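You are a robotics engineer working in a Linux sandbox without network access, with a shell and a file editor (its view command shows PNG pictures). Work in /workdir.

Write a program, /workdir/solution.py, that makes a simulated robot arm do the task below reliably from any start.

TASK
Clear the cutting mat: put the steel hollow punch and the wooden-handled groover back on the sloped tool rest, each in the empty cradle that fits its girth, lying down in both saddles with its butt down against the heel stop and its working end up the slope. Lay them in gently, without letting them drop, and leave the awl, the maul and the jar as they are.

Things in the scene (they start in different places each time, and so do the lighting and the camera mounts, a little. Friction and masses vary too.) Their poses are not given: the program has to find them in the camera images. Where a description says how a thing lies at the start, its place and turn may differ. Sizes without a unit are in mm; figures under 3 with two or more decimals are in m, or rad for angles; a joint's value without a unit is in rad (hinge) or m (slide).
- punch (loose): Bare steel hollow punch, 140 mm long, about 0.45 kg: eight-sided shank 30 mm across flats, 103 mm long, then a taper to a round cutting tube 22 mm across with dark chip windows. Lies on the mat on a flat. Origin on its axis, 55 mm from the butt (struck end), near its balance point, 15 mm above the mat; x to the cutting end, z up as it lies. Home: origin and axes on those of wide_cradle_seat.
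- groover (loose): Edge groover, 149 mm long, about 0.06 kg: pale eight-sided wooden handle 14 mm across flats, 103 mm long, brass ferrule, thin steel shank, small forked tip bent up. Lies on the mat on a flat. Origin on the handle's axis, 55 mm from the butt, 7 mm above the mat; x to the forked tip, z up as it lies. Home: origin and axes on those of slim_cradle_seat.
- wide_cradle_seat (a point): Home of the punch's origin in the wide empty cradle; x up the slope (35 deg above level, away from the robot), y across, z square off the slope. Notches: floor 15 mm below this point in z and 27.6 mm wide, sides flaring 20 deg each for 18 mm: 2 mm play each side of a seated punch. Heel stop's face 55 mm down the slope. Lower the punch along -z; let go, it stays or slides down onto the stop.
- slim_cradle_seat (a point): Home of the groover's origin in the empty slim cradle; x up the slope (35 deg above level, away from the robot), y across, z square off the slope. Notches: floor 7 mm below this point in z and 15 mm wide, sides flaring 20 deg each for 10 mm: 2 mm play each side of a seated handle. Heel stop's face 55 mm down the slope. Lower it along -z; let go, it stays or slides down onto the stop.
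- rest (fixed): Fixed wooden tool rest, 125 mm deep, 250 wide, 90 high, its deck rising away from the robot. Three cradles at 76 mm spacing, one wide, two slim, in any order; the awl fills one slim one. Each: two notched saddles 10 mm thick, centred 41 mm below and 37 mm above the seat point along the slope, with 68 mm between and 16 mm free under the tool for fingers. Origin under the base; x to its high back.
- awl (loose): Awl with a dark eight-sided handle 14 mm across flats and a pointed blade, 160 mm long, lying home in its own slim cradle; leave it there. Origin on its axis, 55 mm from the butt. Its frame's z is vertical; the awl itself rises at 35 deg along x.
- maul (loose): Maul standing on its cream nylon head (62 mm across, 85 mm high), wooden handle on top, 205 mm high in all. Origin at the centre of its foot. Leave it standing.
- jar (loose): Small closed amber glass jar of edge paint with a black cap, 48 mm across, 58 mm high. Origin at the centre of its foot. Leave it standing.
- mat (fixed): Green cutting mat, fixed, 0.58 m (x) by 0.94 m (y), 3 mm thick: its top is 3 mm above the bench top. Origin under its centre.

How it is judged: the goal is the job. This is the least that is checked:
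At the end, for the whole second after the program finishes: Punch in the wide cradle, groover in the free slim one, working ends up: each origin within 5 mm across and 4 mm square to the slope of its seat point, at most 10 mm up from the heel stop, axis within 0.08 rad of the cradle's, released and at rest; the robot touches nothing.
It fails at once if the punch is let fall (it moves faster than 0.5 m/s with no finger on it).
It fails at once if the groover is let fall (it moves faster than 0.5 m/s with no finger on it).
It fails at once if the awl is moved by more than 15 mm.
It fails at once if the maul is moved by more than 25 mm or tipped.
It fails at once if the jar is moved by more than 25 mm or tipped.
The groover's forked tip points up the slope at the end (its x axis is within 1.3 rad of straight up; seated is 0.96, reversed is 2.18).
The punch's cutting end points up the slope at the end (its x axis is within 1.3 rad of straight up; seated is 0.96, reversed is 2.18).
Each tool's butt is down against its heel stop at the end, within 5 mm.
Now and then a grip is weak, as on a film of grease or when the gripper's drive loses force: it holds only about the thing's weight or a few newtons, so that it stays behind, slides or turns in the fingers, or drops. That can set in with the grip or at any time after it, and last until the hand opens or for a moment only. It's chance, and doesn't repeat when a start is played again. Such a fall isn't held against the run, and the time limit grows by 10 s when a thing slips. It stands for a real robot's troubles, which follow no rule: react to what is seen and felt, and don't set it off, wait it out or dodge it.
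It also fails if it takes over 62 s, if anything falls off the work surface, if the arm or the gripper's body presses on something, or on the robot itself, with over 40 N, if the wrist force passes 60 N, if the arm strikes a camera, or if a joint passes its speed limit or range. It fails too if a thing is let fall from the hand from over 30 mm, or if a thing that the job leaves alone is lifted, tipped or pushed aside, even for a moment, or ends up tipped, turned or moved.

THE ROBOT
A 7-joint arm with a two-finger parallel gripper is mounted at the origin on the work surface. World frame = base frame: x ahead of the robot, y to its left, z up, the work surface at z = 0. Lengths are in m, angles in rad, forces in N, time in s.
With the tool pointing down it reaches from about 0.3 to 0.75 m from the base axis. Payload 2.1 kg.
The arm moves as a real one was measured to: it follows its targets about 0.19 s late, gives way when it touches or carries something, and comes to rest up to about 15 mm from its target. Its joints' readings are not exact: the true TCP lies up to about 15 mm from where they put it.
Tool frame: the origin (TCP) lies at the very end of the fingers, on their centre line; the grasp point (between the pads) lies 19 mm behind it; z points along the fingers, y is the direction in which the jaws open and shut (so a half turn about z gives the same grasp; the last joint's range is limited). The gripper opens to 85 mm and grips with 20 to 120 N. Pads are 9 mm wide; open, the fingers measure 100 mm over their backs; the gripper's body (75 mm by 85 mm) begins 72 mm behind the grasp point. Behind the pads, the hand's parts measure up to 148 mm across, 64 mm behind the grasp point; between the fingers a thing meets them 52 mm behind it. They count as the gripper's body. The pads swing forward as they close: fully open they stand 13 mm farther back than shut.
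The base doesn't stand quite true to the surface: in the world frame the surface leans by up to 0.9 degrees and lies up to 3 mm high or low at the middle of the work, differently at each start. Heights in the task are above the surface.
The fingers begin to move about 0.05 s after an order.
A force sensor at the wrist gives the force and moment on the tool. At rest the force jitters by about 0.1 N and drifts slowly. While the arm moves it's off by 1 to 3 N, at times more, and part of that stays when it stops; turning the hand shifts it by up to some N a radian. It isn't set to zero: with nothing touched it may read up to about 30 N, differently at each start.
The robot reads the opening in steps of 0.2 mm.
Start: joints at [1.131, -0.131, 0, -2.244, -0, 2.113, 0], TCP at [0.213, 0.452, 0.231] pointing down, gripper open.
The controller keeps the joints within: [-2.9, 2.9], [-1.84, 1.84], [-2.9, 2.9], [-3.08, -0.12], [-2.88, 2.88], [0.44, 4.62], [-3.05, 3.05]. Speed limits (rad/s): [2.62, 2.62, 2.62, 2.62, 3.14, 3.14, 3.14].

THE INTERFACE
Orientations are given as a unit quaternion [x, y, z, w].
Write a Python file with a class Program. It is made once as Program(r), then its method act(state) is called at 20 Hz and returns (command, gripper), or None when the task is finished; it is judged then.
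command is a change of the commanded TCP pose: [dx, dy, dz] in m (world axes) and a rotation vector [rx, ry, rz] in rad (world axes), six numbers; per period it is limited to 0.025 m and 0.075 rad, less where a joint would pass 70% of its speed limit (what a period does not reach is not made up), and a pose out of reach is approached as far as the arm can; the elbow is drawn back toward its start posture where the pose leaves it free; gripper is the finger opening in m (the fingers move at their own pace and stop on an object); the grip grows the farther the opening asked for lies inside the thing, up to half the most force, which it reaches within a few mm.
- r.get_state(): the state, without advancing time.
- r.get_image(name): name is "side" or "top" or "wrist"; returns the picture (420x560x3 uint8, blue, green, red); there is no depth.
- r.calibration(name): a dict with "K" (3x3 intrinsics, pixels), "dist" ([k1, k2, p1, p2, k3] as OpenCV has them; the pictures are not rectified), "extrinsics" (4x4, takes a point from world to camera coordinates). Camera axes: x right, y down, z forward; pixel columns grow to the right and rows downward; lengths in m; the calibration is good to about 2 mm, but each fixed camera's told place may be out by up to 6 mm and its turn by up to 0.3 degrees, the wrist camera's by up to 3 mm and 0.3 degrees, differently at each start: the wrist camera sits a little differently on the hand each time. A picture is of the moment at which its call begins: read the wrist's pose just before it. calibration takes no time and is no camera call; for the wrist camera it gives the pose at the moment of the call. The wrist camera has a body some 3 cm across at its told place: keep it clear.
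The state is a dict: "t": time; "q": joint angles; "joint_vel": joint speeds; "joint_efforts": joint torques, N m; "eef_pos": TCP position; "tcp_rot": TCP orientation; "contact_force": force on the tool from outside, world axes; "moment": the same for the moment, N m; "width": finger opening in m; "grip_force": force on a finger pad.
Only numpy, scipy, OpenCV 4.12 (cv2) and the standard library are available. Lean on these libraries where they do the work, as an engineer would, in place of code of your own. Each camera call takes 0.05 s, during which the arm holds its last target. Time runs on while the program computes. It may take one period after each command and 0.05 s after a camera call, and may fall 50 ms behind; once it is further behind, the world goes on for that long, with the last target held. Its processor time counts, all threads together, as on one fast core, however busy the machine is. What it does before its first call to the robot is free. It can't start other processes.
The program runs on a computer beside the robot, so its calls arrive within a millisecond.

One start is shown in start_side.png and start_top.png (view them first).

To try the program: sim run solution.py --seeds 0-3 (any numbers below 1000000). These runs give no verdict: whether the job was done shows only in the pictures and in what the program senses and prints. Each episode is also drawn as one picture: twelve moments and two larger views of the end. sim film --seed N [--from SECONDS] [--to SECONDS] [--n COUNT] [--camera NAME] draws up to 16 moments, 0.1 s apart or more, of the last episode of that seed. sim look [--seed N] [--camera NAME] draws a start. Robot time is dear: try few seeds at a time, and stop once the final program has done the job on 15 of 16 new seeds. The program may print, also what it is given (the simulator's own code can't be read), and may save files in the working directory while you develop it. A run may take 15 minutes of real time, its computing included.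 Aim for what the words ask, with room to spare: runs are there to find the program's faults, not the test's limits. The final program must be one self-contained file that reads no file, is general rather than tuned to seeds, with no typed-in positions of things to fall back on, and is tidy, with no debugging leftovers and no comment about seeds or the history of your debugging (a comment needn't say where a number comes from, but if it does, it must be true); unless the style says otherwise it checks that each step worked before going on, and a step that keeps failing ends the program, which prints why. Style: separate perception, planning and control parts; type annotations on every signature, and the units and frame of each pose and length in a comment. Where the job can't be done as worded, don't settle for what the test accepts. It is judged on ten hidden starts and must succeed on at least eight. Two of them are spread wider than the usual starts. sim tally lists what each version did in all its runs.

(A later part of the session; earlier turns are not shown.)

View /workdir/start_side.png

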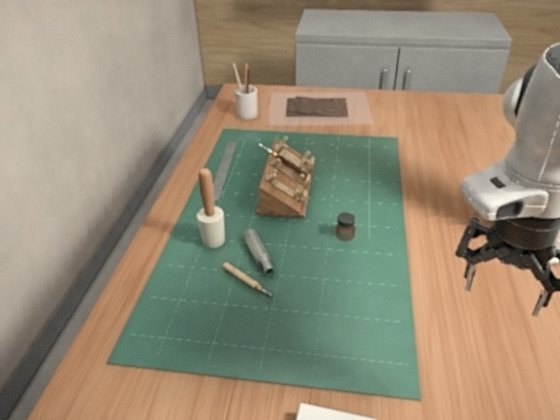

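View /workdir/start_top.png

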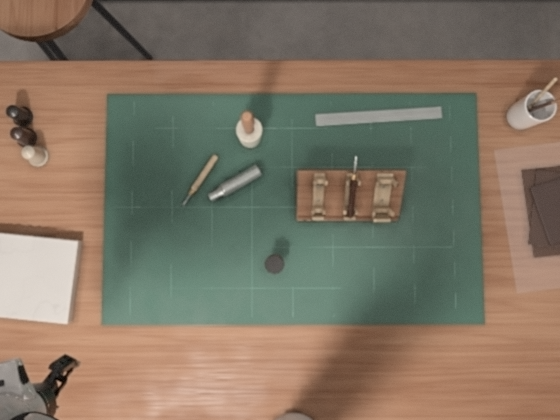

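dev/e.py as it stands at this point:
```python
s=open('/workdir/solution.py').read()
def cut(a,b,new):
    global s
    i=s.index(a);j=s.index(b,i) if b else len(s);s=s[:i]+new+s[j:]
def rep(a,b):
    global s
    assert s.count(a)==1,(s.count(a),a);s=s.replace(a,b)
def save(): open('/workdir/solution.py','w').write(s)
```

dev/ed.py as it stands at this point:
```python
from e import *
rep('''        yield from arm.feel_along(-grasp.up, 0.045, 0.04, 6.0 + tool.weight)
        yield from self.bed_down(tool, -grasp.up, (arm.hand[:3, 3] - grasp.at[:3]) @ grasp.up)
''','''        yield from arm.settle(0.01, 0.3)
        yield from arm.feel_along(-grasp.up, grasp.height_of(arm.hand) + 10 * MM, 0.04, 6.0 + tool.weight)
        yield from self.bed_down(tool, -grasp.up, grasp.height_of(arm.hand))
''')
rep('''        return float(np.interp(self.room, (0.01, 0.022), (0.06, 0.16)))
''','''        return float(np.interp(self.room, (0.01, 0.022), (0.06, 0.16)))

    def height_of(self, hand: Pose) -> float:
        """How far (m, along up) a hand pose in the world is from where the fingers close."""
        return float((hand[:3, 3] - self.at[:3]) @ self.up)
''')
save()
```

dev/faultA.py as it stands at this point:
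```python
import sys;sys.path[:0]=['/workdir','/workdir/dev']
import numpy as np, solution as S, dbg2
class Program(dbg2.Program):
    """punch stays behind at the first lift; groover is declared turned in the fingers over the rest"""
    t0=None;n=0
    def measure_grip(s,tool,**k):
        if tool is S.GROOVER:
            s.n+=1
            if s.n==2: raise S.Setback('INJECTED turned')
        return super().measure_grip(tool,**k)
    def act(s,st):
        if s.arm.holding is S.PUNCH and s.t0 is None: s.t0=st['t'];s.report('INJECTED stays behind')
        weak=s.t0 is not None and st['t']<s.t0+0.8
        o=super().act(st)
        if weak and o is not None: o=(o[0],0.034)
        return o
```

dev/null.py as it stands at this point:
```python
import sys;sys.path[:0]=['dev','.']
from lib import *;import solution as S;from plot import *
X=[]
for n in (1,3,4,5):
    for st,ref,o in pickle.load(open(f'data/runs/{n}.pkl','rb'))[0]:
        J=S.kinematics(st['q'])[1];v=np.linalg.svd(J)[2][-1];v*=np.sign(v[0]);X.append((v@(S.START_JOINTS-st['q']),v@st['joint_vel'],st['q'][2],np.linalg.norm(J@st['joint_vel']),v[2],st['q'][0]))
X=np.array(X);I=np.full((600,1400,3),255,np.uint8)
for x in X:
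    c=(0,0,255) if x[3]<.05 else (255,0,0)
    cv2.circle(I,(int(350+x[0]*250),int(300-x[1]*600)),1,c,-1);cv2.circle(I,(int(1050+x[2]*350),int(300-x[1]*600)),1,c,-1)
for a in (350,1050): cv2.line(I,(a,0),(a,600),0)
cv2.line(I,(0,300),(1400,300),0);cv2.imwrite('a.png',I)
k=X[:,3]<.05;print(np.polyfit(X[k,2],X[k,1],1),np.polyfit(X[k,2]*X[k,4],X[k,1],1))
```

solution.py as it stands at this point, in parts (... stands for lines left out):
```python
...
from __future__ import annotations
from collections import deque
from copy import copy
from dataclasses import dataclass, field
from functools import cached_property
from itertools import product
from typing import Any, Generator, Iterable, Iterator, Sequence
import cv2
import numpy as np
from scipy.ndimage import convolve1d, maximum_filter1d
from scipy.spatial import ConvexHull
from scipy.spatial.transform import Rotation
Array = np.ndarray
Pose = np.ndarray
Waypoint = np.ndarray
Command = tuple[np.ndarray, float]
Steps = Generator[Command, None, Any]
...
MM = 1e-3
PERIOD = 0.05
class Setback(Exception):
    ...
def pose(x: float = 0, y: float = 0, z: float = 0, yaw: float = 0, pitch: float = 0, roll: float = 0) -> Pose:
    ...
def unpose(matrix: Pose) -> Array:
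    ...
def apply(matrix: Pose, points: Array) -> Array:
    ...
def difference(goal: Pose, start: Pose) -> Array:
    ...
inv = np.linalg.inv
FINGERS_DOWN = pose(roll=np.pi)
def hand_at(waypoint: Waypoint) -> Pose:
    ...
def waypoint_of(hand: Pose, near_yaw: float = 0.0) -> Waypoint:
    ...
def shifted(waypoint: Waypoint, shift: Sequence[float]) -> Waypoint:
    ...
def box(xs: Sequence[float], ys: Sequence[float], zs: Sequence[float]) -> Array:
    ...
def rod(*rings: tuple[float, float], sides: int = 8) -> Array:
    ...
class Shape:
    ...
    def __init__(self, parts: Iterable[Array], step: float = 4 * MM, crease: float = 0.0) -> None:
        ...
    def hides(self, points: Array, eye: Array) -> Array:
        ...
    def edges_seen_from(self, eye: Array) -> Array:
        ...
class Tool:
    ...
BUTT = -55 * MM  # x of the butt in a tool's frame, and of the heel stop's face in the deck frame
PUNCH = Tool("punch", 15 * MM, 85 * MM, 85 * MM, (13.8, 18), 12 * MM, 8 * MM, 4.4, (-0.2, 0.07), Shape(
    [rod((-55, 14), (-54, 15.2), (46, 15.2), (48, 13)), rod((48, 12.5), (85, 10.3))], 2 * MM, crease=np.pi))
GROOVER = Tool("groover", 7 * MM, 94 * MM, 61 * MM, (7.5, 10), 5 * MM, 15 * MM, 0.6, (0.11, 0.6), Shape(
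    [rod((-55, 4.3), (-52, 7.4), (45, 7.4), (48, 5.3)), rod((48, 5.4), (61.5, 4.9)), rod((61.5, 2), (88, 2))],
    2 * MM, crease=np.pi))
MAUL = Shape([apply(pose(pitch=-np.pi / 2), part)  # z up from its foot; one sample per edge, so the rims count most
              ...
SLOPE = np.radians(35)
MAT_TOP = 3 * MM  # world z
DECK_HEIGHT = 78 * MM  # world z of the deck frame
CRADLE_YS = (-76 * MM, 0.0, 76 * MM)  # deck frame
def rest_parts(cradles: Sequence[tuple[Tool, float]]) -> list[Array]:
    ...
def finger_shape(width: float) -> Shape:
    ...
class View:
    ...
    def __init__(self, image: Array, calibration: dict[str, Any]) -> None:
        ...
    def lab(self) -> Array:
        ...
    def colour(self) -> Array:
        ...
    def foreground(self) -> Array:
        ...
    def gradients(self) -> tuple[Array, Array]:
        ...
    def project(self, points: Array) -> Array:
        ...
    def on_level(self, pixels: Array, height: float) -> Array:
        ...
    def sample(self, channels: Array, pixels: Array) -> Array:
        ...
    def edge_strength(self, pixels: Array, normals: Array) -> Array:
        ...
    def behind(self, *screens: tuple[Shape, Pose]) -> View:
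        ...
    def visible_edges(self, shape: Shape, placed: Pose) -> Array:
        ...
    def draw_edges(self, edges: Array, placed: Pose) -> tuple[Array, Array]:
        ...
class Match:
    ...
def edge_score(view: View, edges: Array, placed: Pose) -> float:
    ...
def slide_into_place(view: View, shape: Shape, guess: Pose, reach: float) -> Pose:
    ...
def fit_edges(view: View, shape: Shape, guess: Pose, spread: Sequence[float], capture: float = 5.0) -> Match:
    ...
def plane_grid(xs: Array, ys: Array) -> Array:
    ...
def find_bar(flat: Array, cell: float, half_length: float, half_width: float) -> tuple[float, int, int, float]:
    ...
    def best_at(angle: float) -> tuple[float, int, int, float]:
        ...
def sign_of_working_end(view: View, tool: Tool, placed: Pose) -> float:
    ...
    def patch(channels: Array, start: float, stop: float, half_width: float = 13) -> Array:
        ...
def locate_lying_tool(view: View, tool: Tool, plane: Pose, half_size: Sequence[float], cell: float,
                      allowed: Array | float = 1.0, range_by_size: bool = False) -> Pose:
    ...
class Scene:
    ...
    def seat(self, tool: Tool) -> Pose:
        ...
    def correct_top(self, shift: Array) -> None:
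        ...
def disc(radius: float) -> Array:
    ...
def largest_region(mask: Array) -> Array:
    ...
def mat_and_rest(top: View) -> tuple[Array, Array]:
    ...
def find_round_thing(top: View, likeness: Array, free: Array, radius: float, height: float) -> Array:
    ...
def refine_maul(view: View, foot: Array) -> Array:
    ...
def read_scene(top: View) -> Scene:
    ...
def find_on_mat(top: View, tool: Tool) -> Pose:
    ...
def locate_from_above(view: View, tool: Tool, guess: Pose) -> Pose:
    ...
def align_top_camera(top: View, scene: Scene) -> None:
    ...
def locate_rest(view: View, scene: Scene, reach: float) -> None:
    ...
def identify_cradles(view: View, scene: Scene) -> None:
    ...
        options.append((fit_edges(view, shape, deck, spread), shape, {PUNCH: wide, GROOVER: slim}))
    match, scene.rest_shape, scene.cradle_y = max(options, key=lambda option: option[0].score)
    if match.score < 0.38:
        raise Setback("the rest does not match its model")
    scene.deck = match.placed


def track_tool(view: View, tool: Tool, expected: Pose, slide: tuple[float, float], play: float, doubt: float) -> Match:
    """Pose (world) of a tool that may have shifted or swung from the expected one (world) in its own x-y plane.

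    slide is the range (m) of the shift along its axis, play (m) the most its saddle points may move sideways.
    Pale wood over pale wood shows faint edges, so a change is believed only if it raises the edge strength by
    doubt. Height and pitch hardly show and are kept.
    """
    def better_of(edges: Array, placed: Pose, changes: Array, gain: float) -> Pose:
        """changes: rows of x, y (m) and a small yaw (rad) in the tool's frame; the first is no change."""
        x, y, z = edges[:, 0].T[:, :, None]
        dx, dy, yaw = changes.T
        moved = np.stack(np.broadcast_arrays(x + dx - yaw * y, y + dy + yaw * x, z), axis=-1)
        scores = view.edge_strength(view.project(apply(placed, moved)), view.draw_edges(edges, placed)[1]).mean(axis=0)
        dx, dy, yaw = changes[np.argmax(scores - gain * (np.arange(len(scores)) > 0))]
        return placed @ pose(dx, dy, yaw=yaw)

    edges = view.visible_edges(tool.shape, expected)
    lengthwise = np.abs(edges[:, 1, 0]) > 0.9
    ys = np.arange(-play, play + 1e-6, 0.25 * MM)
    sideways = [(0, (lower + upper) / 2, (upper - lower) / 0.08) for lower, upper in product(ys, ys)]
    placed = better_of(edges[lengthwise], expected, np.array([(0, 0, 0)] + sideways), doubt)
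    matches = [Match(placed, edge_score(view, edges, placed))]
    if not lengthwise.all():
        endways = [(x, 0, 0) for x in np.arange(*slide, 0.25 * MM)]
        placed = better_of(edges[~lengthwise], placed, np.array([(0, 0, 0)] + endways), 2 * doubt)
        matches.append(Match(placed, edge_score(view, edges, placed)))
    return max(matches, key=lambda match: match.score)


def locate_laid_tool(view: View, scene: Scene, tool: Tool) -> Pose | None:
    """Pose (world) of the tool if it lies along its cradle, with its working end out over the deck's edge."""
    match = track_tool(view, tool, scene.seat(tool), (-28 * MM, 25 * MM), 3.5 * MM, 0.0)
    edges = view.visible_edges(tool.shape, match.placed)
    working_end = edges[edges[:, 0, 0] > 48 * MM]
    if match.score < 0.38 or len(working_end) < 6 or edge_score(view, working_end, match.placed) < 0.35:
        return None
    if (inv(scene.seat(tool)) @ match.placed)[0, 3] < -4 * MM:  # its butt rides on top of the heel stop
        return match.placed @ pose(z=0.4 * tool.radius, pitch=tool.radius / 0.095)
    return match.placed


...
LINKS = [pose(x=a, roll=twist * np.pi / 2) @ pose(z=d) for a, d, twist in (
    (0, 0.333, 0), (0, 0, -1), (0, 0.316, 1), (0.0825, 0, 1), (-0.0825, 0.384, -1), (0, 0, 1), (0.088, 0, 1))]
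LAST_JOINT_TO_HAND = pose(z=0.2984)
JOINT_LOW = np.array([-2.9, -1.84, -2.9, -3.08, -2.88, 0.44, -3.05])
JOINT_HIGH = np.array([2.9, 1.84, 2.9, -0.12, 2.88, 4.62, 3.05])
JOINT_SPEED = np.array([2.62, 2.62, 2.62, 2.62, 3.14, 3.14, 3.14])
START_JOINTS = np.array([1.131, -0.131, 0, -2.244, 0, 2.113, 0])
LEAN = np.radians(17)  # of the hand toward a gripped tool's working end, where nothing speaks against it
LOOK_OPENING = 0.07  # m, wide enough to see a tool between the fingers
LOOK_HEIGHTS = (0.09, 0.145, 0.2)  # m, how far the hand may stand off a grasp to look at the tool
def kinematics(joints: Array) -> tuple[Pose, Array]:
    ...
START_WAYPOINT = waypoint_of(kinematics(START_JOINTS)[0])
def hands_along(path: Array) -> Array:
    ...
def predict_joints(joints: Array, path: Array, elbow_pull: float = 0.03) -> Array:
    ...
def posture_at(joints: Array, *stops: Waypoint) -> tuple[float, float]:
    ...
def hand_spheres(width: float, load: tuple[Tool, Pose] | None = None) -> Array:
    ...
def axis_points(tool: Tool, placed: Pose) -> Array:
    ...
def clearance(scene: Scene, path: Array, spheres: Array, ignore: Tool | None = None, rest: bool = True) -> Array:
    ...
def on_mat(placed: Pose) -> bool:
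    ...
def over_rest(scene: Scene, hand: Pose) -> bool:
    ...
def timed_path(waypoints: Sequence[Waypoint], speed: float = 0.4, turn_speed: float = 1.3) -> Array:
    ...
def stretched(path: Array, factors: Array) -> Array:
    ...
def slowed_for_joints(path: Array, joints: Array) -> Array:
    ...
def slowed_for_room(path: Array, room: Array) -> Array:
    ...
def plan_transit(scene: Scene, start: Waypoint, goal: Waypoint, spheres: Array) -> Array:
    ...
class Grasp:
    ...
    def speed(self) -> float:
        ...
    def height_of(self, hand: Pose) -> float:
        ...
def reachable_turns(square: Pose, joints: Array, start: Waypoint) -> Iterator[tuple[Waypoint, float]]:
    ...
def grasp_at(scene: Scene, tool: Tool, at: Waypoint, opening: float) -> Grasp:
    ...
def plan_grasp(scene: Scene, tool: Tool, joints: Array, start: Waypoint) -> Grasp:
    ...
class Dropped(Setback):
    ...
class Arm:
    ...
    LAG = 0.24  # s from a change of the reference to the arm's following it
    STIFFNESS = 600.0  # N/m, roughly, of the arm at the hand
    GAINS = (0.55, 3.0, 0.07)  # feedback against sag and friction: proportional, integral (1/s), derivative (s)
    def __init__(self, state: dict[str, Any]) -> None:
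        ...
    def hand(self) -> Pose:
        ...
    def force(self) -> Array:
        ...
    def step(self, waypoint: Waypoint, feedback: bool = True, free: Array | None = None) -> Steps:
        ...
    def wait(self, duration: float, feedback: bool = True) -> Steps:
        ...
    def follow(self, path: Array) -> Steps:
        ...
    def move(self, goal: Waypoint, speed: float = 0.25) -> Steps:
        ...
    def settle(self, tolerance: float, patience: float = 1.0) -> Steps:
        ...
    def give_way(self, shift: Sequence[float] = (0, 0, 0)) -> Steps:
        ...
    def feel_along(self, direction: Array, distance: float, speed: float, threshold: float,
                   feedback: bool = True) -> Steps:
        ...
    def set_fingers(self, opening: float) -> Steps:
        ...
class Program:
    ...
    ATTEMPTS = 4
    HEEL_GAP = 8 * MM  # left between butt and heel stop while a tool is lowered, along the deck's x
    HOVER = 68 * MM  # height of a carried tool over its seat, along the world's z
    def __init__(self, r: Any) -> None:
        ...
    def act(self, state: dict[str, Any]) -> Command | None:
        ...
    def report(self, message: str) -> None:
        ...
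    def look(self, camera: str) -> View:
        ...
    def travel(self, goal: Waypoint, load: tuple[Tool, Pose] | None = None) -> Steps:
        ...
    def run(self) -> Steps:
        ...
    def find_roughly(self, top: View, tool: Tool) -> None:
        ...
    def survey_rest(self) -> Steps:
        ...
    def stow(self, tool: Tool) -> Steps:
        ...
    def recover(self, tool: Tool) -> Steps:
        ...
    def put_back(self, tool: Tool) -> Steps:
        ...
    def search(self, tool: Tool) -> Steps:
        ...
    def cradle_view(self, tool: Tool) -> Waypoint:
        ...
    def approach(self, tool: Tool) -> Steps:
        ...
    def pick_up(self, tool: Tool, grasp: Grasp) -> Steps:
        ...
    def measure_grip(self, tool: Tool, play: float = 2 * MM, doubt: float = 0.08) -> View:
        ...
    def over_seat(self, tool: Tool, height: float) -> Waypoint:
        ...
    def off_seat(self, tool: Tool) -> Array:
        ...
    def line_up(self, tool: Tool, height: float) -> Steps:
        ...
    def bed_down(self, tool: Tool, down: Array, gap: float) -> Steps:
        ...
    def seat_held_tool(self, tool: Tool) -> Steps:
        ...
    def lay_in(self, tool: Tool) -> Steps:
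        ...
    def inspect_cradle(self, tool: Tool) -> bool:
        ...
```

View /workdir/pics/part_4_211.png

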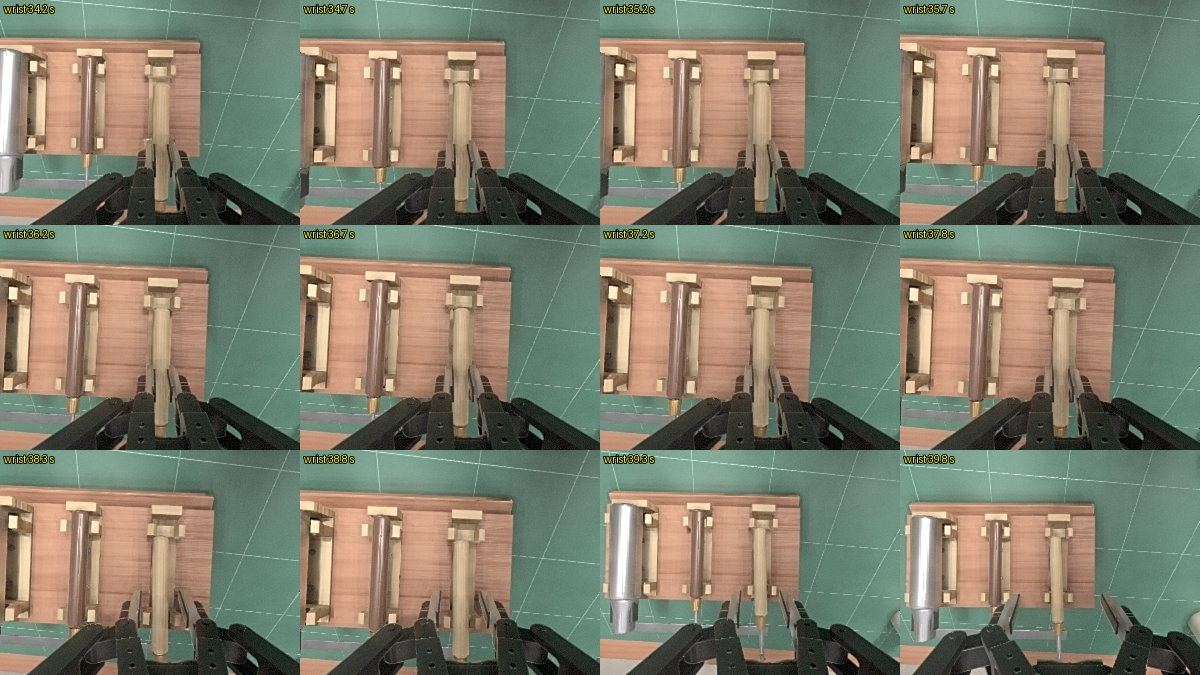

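```bash
cd /workdir && cat > dev/dbg3.py <<'EOF'
import sys;sys.path[:0]=['/workdir','/workdir/dev']
import numpy as np, solution as S, dbg2
class Program(dbg2.Program):
    def measure_grip(s,tool,**k):
        b=s.held.copy();v=super().measure_grip(tool,**k)
        s.report(f'{tool.name} view {v.index} held {S.unpose(S.FINGERS_DOWN@b)*1e3} -> {S.unpose(S.FINGERS_DOWN@s.held)*1e3}')
        v0=s.views[v.index];s.views[v.index]=v0
        s.msgs.append((v.index,tool.name,b,s.held.copy()));s.scene.msgs=s.msgs
        return v
EOF
sim film --seed 211 --from 29 --to 34.5 --n 12 --camera wrist; sim run dev/dbg3.py --seeds 211
```

```text
picture: /workdir/pics/part_5_211.png
seed 211: ran (53.35 s, 1.25 s of it while the program computed)
  peaks (forces smoothed over 0.04 s; joint_speed as a share of its limit): {'wrist_N': 12.98, 'joint_speed': 0.53}
  printed:
     11.9 s: punch view 4 held [  -3.4116    0.       12.3408    0.     -294.6891   -0.    ] -> [  -1.7373   -0.5328   12.849   -19.5945 -294.6357    5.6907]
     14.6 s: punch view 5 held [  -1.7373   -0.5328   12.849   -19.5945 -294.6357    5.6907] -> [  -1.7373   -0.5328   12.849   -19.5945 -294.6357    5.6907]
     16.4 s: punch view 6 held [  -1.7373   -0.5328   12.849   -19.5945 -294.6357    5.6907] -> [  -1.7373   -0.5328   12.849   -19.5945 -294.6357    5.6907]
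     21.9 s: the punch is seated, 0.5 mm from the stop and -2.7 mm off centre
     30.1 s: groover view 9 held [  -0.3328    0.        6.4676    0.     -301.6631   -0.    ] -> [  -0.5715   -0.8711    6.3933  -16.3638 -301.6251    4.8616]
     33.5 s: groover view 10 held [  -0.5715   -0.8711    6.3933  -16.3638 -301.6251    4.8616] -> [ -15.1311   -0.6328    1.863   -16.3638 -301.6251    4.8616]
     35.3 s: groover view 11 held [ -15.1311   -0.6328    1.863   -16.3638 -301.6251    4.8616] -> [ -15.1199    0.1171    1.8664  -42.544  -301.4064   12.6367]
     39.8 s: the groover is not seated
     44.0 s: groover view 13 held [  -2.7688    0.        6.2526    0.     -296.2562   -0.    ] -> [  -2.7688   -0.875     6.2526   55.5399 -295.8256  -16.2068]
     45.3 s: groover view 14 held [  -2.7688   -0.875     6.2526   55.5399 -295.8256  -16.2068] -> [  -2.7688   -0.875     6.2526   55.5399 -295.8256  -16.2068]
     47.2 s: groover view 15 held [  -2.7688   -0.875     6.2526   55.5399 -295.8256  -16.2068] -> [  -2.8196    0.1236    6.2371   35.9394 -296.0759  -10.4901]
     52.0 s: the groover is seated, -1.0 mm from the stop and -1.7 mm off centre
     52.0 s: both tools are in their cradles
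    saved 15
seed 211 drawn, picture: /workdir/pics/film_31_211.png
1 run
```

```bash
cd /workdir && cat > dev/inhand.py <<'EOF'
import sys,pickle;sys.path[:0]=['.','dev']
import numpy as np,cv2, solution as S
from scipy.spatial.transform import Rotation as R
def getview(v):
    c,st,im,cal=v;V=S.View(im,cal);H=S.pose(*st['eef_pos']);H[:3,:3]=R.from_quat(st['tcp_rot']).as_matrix()
    V.screens.append((S.finger_shape(st['width']),H));return V,H
if __name__=='__main__':
    log,views,_,sc=pickle.load(open('data/runs/15.pkl','rb'));ims=[]
    held0=sc.msgs[3][3]
    for i,name,b,a in sc.msgs[3:6]:
        V,H=getview(views[i]);im=cv2.resize(V.image,None,fx=3,fy=3,interpolation=cv2.INTER_CUBIC);raw=im.copy()
        for T,col in((held0,(0,255,0)),(a,(0,0,255))):
            e=V.visible_edges(S.GROOVER.shape,H@T)
            for p in V.project(S.apply(H@T,e[:,0])): cv2.circle(im,tuple(((p+.5)*3).astype(int)),1,col,-1)
        ims+=[raw[250:,760:1060],im[250:,760:1060]]
    cv2.imwrite('m.png',np.hstack(ims))
EOF
python3 dev/inhand.py
```

View /workdir/m.png

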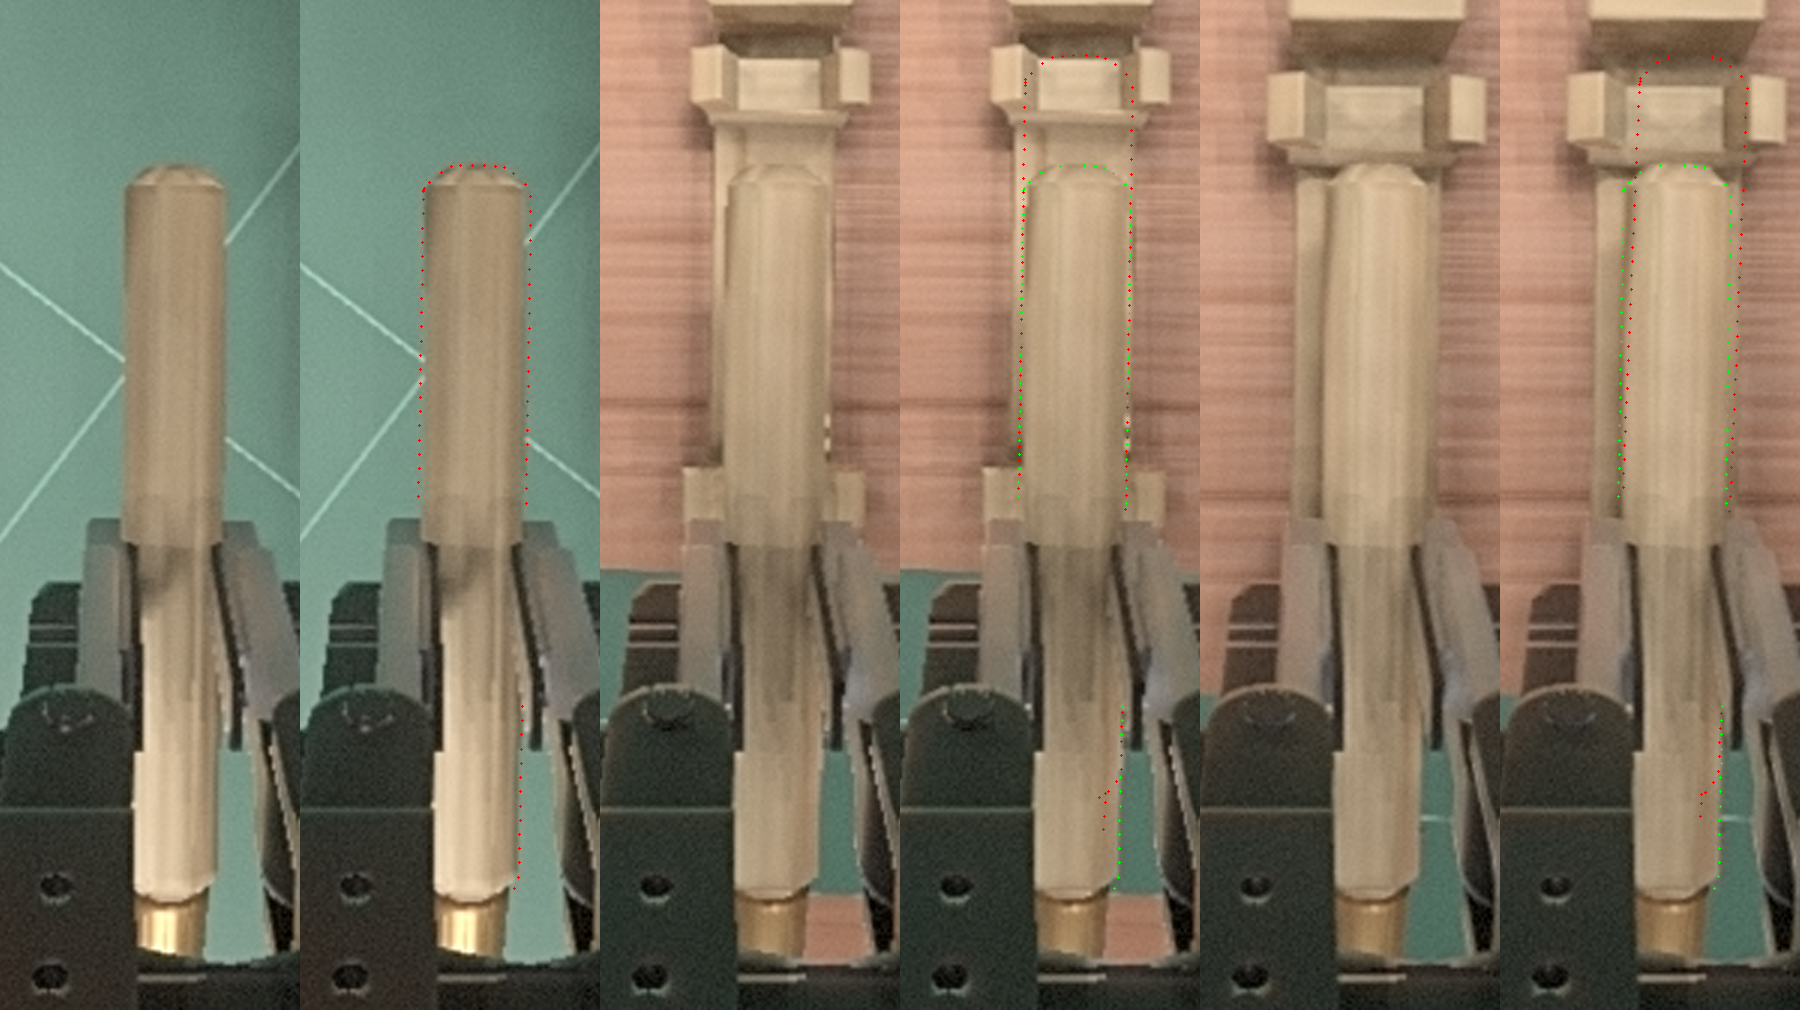

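```bash
cd /workdir && cp solution.py dev/sol_v7.py && cat > dev/ed.py <<'EOF'
from e import *
cut('def track_tool(','def locate_laid_tool','''def track_tool(view: View, tool: Tool, expected: Pose, slide: tuple[float, float], play: float, doubt: float) -> Match:
    """Pose (world) of a tool that may have shifted or swung from the expected one (world) in its own x-y plane.

    slide is the range (m) of the shift along its axis, play (m) the most its saddle points may move sideways.
    Height and pitch hardly show and are kept. Pale wood over pale wood shows faint edges, so with a doubt above
    zero a change must raise the edge strength by that much, and a shift butt first must have covered the edges
    that the butt has passed.
    """
    def strengths(edges: Array, placed: Pose, changes: Array) -> Array:
        """Mean edge strength after each change: x, y (m) and a small yaw (rad) in the tool's frame."""
        x, y, z = edges[:, 0].T[:, :, None]
        dx, dy, yaw = changes.T
        moved = np.stack(np.broadcast_arrays(x + dx - yaw * y, y + dy + yaw * x, z), axis=-1)
        return view.edge_strength(view.project(apply(placed, moved)), view.draw_edges(edges, placed)[1]).mean(axis=0)

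    edges = view.visible_edges(tool.shape, expected)
    lengthwise = np.abs(edges[:, 1, 0]) > 0.9
    ys = np.arange(-play, play + 1e-6, 0.25 * MM)
    sideways = np.array([(0, 0, 0)] + [(0, (low + high) / 2, (high - low) / 0.08) for low, high in product(ys, ys)])
    scores = strengths(edges[lengthwise], expected, sideways)
    scores[0] += doubt
    placed = expected @ pose(*sideways[scores.argmax(), :2], yaw=sideways[scores.argmax(), 2])
    options = [placed]
    if not lengthwise.all():
        xs = np.r_[0, np.arange(*slide, 0.25 * MM)]
        scores = strengths(edges[~lengthwise], placed, np.outer(xs, (1, 0, 0)))
        if doubt > 0:
            passed = (xs > xs[:, None] + 3 * MM) & (xs <= 0)
            scores = scores - (passed * scores).max(axis=1) + 2 * doubt * (xs == 0)
        options.append(placed @ pose(x=xs[scores.argmax()]))
    return max((Match(option, edge_score(view, edges, option)) for option in options), key=lambda match: match.score)


''')
save()
EOF
python3 dev/ed.py
cat > dev/slidetest.py <<'EOF'
import sys,pickle,glob;sys.path[:0]=['.','dev']
import numpy as np, solution as S, sol_v7 as O
from inhand import getview,R
np.set_printoptions(precision=0,suppress=True,linewidth=200)
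D=np.array([0,5,10,15,-5,-10,-15])*1e-3;tot={}
for n in range(len(glob.glob('data/runs/*.pkl'))):
    try: log,views,_,sc=pickle.load(open(f'data/runs/{n}.pkl','rb'))
    except Exception as e: print(n,'unreadable');continue
    held=None
    for i,v in enumerate(views):
        if v[0]!='wrist' or v[1]['grip_force']<25: held=None;continue
        V,H=getview(v);tool=S.PUNCH if v[1]['width']>.02 else S.GROOVER
        try:
            if held is None:
                if S.over_rest(sc,H): continue
                held=S.inv(H)@S.track_tool(V,tool,H@S.FINGERS_DOWN@S.pose(0,0,tool.grip_depth+.001,pitch=np.arcsin(H[2,0])*0-S.LEAN),(-.02,.02),.007,0).placed;continue
            out=[]
            for M in (O,S):
                r=np.array([S.unpose(S.inv(H@held)@M.track_tool(V,tool,H@held@S.pose(x=d),(-.02,.02),.002,.08).placed)[0]*1e3 for d in D]);out.append(r)
                tot.setdefault((M.__name__,tool.name),[]).append(abs(r)>3)
            if abs(np.array(out)).max()>3: print(n,i,tool.name,*out)
        except (S.Setback,O.Setback) as e: print(n,i,e)
for k,v in tot.items(): print(k,len(v),np.sum(v,axis=0))
EOF
python3 dev/slidetest.py
```

```text
1 4 punch [ 0. -1. -0. -4. -0. -0. -0.] [ 0.  0.  0.  0. -0. -0. -0.]
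1 6 punch [ 0. -0. -7. -0. -0. -0. -0.] [ 0.  0.  0.  0. -0. -0. -0.]
1 10 groover [ 0. -0. -0. -0. -0. -0. -0.] [ 0.  5. 10. -0. -0. -0. -0.]
1 11 groover [-0. -1. -1. -1. -1. -0. -1.] [-0.  5. -1. -1. -1. -0. -1.]
3 9 groover [  0.   5.  -1.  -0.  -0.  -0. -15.] [  0.   5.  -1.  -0.  -0.  -0. -15.]
4 9 groover [ 0. -1. 10. 15. -1. -1. -0.] [ 0. -1. -0. 15. -1. -1. -0.]
4 10 groover [ 0.  0.  0.  0. -5.  0.  0.] [0. 0. 0. 0. 0. 0. 0.]
5 10 groover [-0.  0.  0.  0. -1. -1. -1.] [-0.  5.  0.  1. -1. -1. -1.]
5 11 groover [  0.   1.   1.   1.   1. -10. -15.] [  0.   5.   1.   1.   1. -10. -15.]
5 12 groover [ 0. -0. -0. -0. -0. -0. -0.] [ 0.  5.  1.  1. -0. -0. -0.]
6 5 punch [-0. -4. -5. -4. -5. -4. -4.] [-0. -1. -0. -0. -5. -4. -4.]
7 9 groover [  0.  -0.  -0.  -0.  -0.  -0. -15.] [  0.  -0.  -0.  -0.  -0.  -0. -15.]
7 10 groover [0. 1. 1. 1. 1. 1. 1.] [ 0.  2. 10. 15.  1.  1.  1.]
8 11 groover [  0.   0.   0.   0.   0. -10.   0.] [  0.   0.  10.   0.   0. -10.   0.]
9 9 groover [  0.  -5.  -5.  -5.  -5.  -1. -15.] [ -1.   1.  10.  15.  -5.  -1. -15.]
10 9 groover [  0.   5.  -8.   0.  -5. -10. -15.] [  0.   5.   4.  15.  -7.  -8. -15.]
10 10 groover [-11. -11.  -4.  -0. -11. -11. -11.] [  0.   5.  28.  28.  -5. -11. -11.]
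11 9 groover [  0.   0.   0.   0.   0. -10.  -0.] [  0.   5.  10.   0.   0. -10.  -0.]
11 10 groover [ 0.  0. -1. 15.  0.  0.  0.] [0. 2. 0. 0. 0. 0. 0.]
13 6 punch [ 0. -1. -0. -1. -1. -1. -1.] [ 0.  3.  3.  3. -1. -1. -1.]
13 7 punch [ 0. -0. -0. -0. -1. -1. -1.] [ 0.  3.  3.  3. -1. -1. -1.]
13 13 groover [ 0.  1. -0. -0.  1.  1.  1.] [0. 5. 1. 1. 1. 1. 1.]
13 14 groover [ -0.   1.   1.  15.   1.   1. -15.] [ -0.   5.  10.  15.   1.   1. -15.]
14 15 groover [ 0. -0. -0.  0. -0. -0. -0.] [ 0.  5. -0.  0. -0. -0. -0.]
14 16 groover [ 0. -0. -1. 15. -0. -0. -0.] [ 0.  5. -1. 15. -0. -0. -0.]
15 10 groover [-15. -15.  -1.  -4. -15. -15. -15.] [  0.   5.  10.  15.  -5. -10. -15.]
15 11 groover [ 0. -1. -2. -2.  0.  0. -1.] [ 0.  5. 10. 15.  0.  0. -1.]
('sol_v7', 'punch') 33 [0 1 2 2 1 1 1]
('solution', 'punch') 33 [0 2 2 2 1 1 1]
('sol_v7', 'groover') 27 [2 5 4 6 5 6 8]
('solution', 'groover') 27 [ 0 15 10  9  4  6  8]
```

```bash
cd /workdir && cat > dev/ed.py <<'EOF'
from e import *
rep('''def track_tool(''','''def ferrule_shows(view: View, placed: Pose, shifts: Array) -> Array:
    """How well (0 to 1) the groover's wood is seen to give way to brass, at each shift (m) along its axis from
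    a pose (world)."""
    def yellowness(x: float, z: float) -> Array:
        """On top of the groover, at x and z (m) in its frame."""
        points = plane_grid(shifts + x, np.linspace(-2.5, 2.5, 6) * MM) + (0, 0, z)
        return view.sample(view.colour, view.project(apply(placed, points)))[..., 2].mean(axis=1)

    return np.clip((yellowness(51.5 * MM, 5 * MM) - yellowness(45 * MM, 7 * MM)) / 0.08, 0, 1)


def track_tool(''')
rep('''    Height and pitch hardly show and are kept. Pale wood over pale wood shows faint edges, so with a doubt above
    zero a change must raise the edge strength by that much, and a shift butt first must have covered the edges
    that the butt has passed.
''','''    Pale wood over pale wood shows faint edges, so a change is believed only if it raises the edge strength by
    doubt, and the groover's ferrule counts as well. Height and pitch hardly show and are kept.
''')
cut('''        if doubt > 0:
''','''        options.append(''','''        scores[0] += 2 * doubt
        if tool is GROOVER:
            scores += 0.6 * ferrule_shows(view, placed, xs)
''')
save()
EOF
python3 dev/ed.py; python3 dev/slidetest.py
cat > dev/ferr.py <<'EOF'
import sys,pickle,glob;sys.path[:0]=['.','dev']
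import numpy as np, solution as S, sol_v7 as O
from inhand import getview
xs=np.arange(-20,21,2)*1e-3
for n in range(len(glob.glob('data/runs/*.pkl'))):
    log,views,fits,sc=pickle.load(open(f'data/runs/{n}.pkl','rb'));held=None
    for i,v in enumerate(views):
        if v[0]!='wrist' or v[1]['grip_force']<25 or v[1]['width']>.02: held=None;continue
        V,H=getview(v)
        if held is None:
            g=H@S.FINGERS_DOWN@S.pose(0,0,.006,pitch=-S.LEAN)
            held=S.inv(H)@O.track_tool(V,S.GROOVER,g,(-.02,.02),.007,0).placed
            print('  first',np.round(S.unpose(S.inv(H@held)@S.track_tool(V,S.GROOVER,g,(-.02,.02),.007,0).placed)[0]*1e3,1),end=' ')
        print(n,i,''.join(' .:-=+*#%@'[int(a*9)] for a in S.ferrule_shows(V,H@held,xs)).join('||'))
    V,H=getview(views[-1])
    try:
        t=[t for t in sc.cradle_y if t.name=='groover'][0];seat=sc.seat(t)
        print('  laid',n,[[round(S.unpose(S.inv(seat)@M.track_tool(V,S.GROOVER,seat@S.pose(x=d),(-.028,.025),.0035,0).placed)[0]*1e3,1) for d in (0,.008,-.008)] for M in (O,S)])
    except Exception as e: print('  laid',n,e)
EOF
python3 dev/ferr.py | sed 's/np.float64//g'
```

```text
1 4 punch [ 0. -1. -0. -4. -0. -0. -0.] [ 0. -1. -0. -4. -0. -0. -0.]
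1 6 punch [ 0. -0. -7. -0. -0. -0. -0.] [ 0. -0. -7. -0. -0. -0. -0.]
3 9 groover [  0.   5.  -1.  -0.  -0.  -0. -15.] [ 0.  5. 10. 15. -6. -5. -6.]
3 10 groover [ 0.  0.  0. -0.  0.  0.  0.] [ 0. -5. -5. -5. -5. -5. -5.]
4 9 groover [ 0. -1. 10. 15. -1. -1. -0.] [ 0. -1. 10. 15. -1. -1. -0.]
4 10 groover [ 0.  0.  0.  0. -5.  0.  0.] [0. 0. 0. 0. 0. 0. 0.]
5 11 groover [  0.   1.   1.   1.   1. -10.  -0.] [ 0. -2. -2. -3. -2. -2. -2.]
6 5 punch [-0. -4. -5. -4. -5. -4. -4.] [-0. -4. -5. -4. -5. -4. -4.]
7 9 groover [  0.  -0.  -0.  -0.  -0.  -0. -15.] [ 0. -0. -0. -0. -0. -0. -0.]
8 11 groover [  0.   0.   0.   0.   0. -10.   0.] [ 0.  0.  0.  0. -1.  0.  0.]
9 9 groover [  0.   5.  -3.  -3.  -3.   0. -15.] [ 0. -3. -3. -3. -3. -3. -3.]
9 10 groover [0. 1. 1. 1. 1. 1. 1.] [ 0. -1. -4. -4. -4. -1. -0.]
10 9 groover [  0.   5.  10.  15.  -5.  -7. -15.] [ 0. -1.  1. 15.  1. -2.  1.]
10 10 groover [ 4.  4.  4. 15.  4.  4.  4.] [-0.  1. 10. 15. -3. -3.  1.]
11 9 groover [  0.   1.   1.   1.   1. -10.   1.] [-1.  5. 10. -5. -5. -1. -1.]
13 14 groover [-0.  1.  1. 15.  1.  1.  1.] [-0. -0. 10. 15. -5. -0. -0.]
14 16 groover [-1. -1. -1. 15. -1. -1. -1.] [-1. -1. -1. 15. -1. -1. -1.]
15 10 groover [-15. -15.  -1.  -4. -15. -15. -15.] [  0.  -1.  -1.  -4.  -5.  -1. -15.]
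('sol_v7', 'punch') 33 [0 1 2 2 1 1 1]
('solution', 'punch') 33 [0 1 2 2 1 1 1]
('sol_v7', 'groover') 27 [2 5 4 7 5 6 6]
('solution', 'groover') 27 [ 0  4  8 11  7  3  4]
  laid 0 the thing looked for is out of the camera's sight
  first 0.0 1 9 |       @@@           |
1 10 |       @@@           |
1 11 |       @@@           |
  laid 1 [[(0.2), (-0.7), (0.2)], [(0.2), (-0.7), (0.2)]]
  laid 2 the thing looked for is out of the camera's sight
  first 0.0 3 8 |       .-            |
3 9 |       %             |
3 10 |       @ :           |
  laid 3 [[(0.0), (-1.0), (-0.8)], [(0.0), (-1.0), (-0.8)]]
  first 0.0 4 8 |        @@@          |
4 9 |        @@@          |
4 10 |        @@@          |
  laid 4 [[(-0.7), (-0.7), (-0.8)], [(-0.7), (-0.7), (-0.8)]]
  first -0.2 5 9 |       .#@%*         |
5 10 |       -@@-          |
5 11 |       -@@:          |
5 12 |       -@@-.         |
  laid 5 [[(0.7), (0.8), (0.7)], [(-0.5), (-0.5), (-0.5)]]
  first -0.0 6 9 |        @@@          |
6 10 |        @@@          |
6 11 |        @@@          |
  laid 6 [[(1.0), (1.0), (1.0)], [(1.0), (1.0), (1.0)]]
  first 0.0 7 8 |.       @@@          |
7 9 |        @@@          |
7 10 |        @@@          |
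  laid 7 [[(-0.7), (-0.7), (-0.8)], [(-0.7), (-0.7), (-0.8)]]
  first 0.0 8 10 |        @@@:         |
8 11 |        @%%          |
8 12 |        @%%          |
  laid 8 [[(0.7), (0.7), (0.7)], [(0.7), (0.7), (0.7)]]
  first -1.3 9 8 |       @@@           |
9 9 |       @@@           |
9 10 |       @@@           |
  laid 9 [[(-0.2), (-0.2), (-0.3)], [(-0.2), (-0.2), (-0.3)]]
  first -15.3 10 8 | @.= @               |
10 9 | @%% =               |
10 10 | @%% -               |
  laid 10 [[(0.7), (0.0), (0.7)], [(0.7), (0.0), (0.7)]]
  first -0.8 11 8 |       @@@           |
11 9 |       +@#           |
11 10 |       +@#           |
  laid 11 [[(0.7), (0.8), (-0.5)], [(0.7), (0.8), (-0.5)]]
  laid 12 [[(0.0), (-0.2), (-0.3)], [(0.0), (-0.2), (-0.3)]]
  first -0.3 13 10 |        @@*          |
  first -0.5 13 12 |       -@@.          |
13 13 |       =@@-          |
13 14 |       =@@=          |
  laid 13 [[(-0.7), (-0.5), (-0.8)], [(-0.5), (-0.5), (-0.5)]]
  first 1.0 14 14 |        .@#..        |
14 15 |        %@@          |
14 16 |        %@@          |
  laid 14 [[(-0.0), (-0.2), (-0.3)], [(-0.0), (-0.2), (-0.3)]]
  first 0.0 15 9 |        @@@          |
15 10 |       :@@@          |
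15 11 |       :@@@          |
  first -1.8 15 13 |      .@@@           |
15 14 |      .@@@           |
15 15 |      .@@@           |
  laid 15 [[(-1.0), (-0.7), (-1.0)], [(-1.0), (-0.7), (-1.0)]]
```

```bash
cd /workdir && cat > dev/ed.py <<'EOF'
from e import *
rep("yellowness(51.5 * MM, 5 * MM) - yellowness(45 * MM, 7 * MM)","yellowness(49.5 * MM, 5 * MM) - yellowness(42.5 * MM, 7 * MM)")
rep("    options = [placed]\n","")
cut('''        options.append(placed @ pose(x=xs''','''def locate_laid_tool''','''        placed = placed @ pose(x=xs[scores.argmax()])
    return Match(placed, edge_score(view, edges, placed))


''')
save()
EOF
python3 dev/ed.py; python3 dev/slidetest.py;python3 dev/ferr.py | sed 's/np.float64//g' | grep -E 'first|laid'
cat > dev/v.py <<'EOF'
import sys,pickle;sys.path[:0]=['.','dev']
import numpy as np,cv2, solution as S, sol_v7 as O
from inhand import getview
ims=[]
for n,i in ((10,8),(10,9),(3,8),(3,9),(9,8),(14,14)):
    log,views,_,sc=pickle.load(open(f'data/runs/{n}.pkl','rb'));V,H=getview(views[i]);im=cv2.resize(V.image,None,fx=3,fy=3,interpolation=cv2.INTER_CUBIC)
    g=H@S.FINGERS_DOWN@S.pose(0,0,.006,pitch=-S.LEAN)
    for M,col in ((O,(0,255,0)),(S,(0,0,255))):
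        T=M.track_tool(V,S.GROOVER,g,(-.02,.02),.007,0).placed;e=V.visible_edges(S.GROOVER.shape,T)
        for p in V.project(S.apply(T,e[:,0])): cv2.circle(im,tuple(((p+.5)*3).astype(int)),1,col,-1)
    ims.append(im[200:,760:1060])
cv2.imwrite('m.png',np.hstack(ims))
EOF
python3 dev/v.py
```

View /workdir/m.png

```text
1 4 punch [ 0. -1. -0. -4. -0. -0. -0.] [ 0. -1. -0. -4. -0. -0. -0.]
1 6 punch [ 0. -0. -7. -0. -0. -0. -0.] [ 0. -0. -7. -0. -0. -0. -0.]
3 9 groover [  0.   5.  -1.  -0.  -0.  -0. -15.] [-3. -3. -3. -3. -3. -3. -3.]
3 10 groover [ 0.  0.  0. -0.  0.  0.  0.] [-3. -3. -3. -3. -3. -3. -3.]
4 9 groover [-0. -1. 10. 15. -1. -1. -1.] [-0. -1. -1. -1. -1. -1. -1.]
4 10 groover [ 0.  0.  0.  0. -5.  0.  0.] [0. 0. 0. 0. 0. 0. 0.]
5 11 groover [  0.   1.   1.   1.   1. -10. -15.] [ 0.  1.  1.  1.  1.  1. -0.]
6 5 punch [-0. -4. -5. -4. -5. -4. -4.] [-0. -4. -5. -4. -5. -4. -4.]
7 9 groover [  0.  -0.  -0.  -0.  -0.  -0. -15.] [ 0. -0. -0. -0. -0. -0. -0.]
8 11 groover [  0.   0.   0.   0.   0. -10.   0.] [ 0. -1. -1.  1. -1. -1. -1.]
9 9 groover [  0.  -5.  -5.  -5.  -5.  -1. -15.] [-5. -5. -5. -5. -5. -1. -5.]
10 9 groover [  0.   5.  10.   1. -14. -10. -15.] [-6. -7. -6. -4. -6. -7. -7.]
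10 10 groover [  0.  -3.  -3.  -3.  -3. -10.  -3.] [-5. -4. -4. -4. -5. -4. -3.]
11 9 groover [  0.   0.   0.   0.   0. -10.  -0.] [ 0.  0.  0.  0.  0.  0. -2.]
11 10 groover [ 0.  0. -1. 15.  0.  0.  0.] [ 0.  0. -2. -2.  0.  0.  0.]
13 14 groover [ -0.   1.   1.  15.   1.   1. -15.] [-0.  1.  1.  1.  1.  1.  1.]
14 16 groover [ 0. -0. -1. 15. -0. -0. -0.] [ 0. -0. -1. -1. -0. -0. -0.]
15 10 groover [-15. -15.  -1.  -4. -15. -15. -15.] [ 0. -1. -1. -3. -1. -1. -1.]
('sol_v7', 'punch') 33 [0 1 2 2 1 1 1]
('solution', 'punch') 33 [0 1 2 2 1 1 1]
('sol_v7', 'groover') 27 [1 5 4 7 5 6 8]
('solution', 'groover') 27 [5 5 5 6 5 4 5]
  laid 0 the thing looked for is out of the camera's sight
  first 0.0 1 9 |        @@@*:        |
  laid 1 [[(0.2), (-0.7), (0.2)], [(0.2), (-0.7), (0.2)]]
  laid 2 the thing looked for is out of the camera's sight
  first 0.0 3 8 |        .-           |
  laid 3 [[(0.0), (-1.0), (-0.8)], [(-1.0), (-1.0), (-0.8)]]
  first 0.3 4 8 |         @%@         |
  laid 4 [[(-0.7), (-0.7), (-0.8)], [(-0.7), (-0.7), (-0.8)]]
  first 0.0 5 9 |        .#@@=        |
  laid 5 [[(0.7), (0.8), (0.7)], [(-0.7), (-0.7), (-1.0)]]
  first -0.0 6 9 |         @@@         |
  laid 6 [[(1.0), (1.0), (1.0)], [(1.0), (1.0), (1.0)]]
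  first 0.0 7 8 | .       @@@         |
  laid 7 [[(-0.7), (-0.7), (-0.8)], [(-0.7), (-0.7), (-0.8)]]
  first 0.0 8 10 |         @@@         |
  laid 8 [[(0.7), (0.7), (0.7)], [(0.7), (0.7), (0.7)]]
  first -0.0 9 8 |        @@@          |
  laid 9 [[(-0.2), (-0.2), (-0.3)], [(-0.2), (-0.2), (-0.3)]]
  first -8.0 10 8 |  @.- @              |
  laid 10 [[(0.7), (0.0), (0.7)], [(0.7), (0.0), (0.7)]]
  first -0.0 11 8 |        @@@#=        |
  laid 11 [[(0.7), (0.8), (-0.5)], [(0.7), (0.8), (-0.5)]]
  laid 12 [[(0.0), (-0.2), (-0.3)], [(-0.2), (-0.2), (-0.3)]]
  first -0.0 13 10 |         @@@         |
  first 0.0 13 12 |        -@@*         |
  laid 13 [[(-0.7), (-0.5), (-0.8)], [(-0.7), (-0.5), (-0.8)]]
  first 0.0 14 14 |         .@#*        |
  laid 14 [[(-0.0), (-0.2), (-0.3)], [(-0.2), (-0.2), (-0.3)]]
  first 0.0 15 9 |         @@@         |
  first -1.8 15 13 |       .@@@          |
  laid 15 [[(-1.0), (-0.7), (-1.0)], [(-1.0), (-0.7), (-1.0)]]
```

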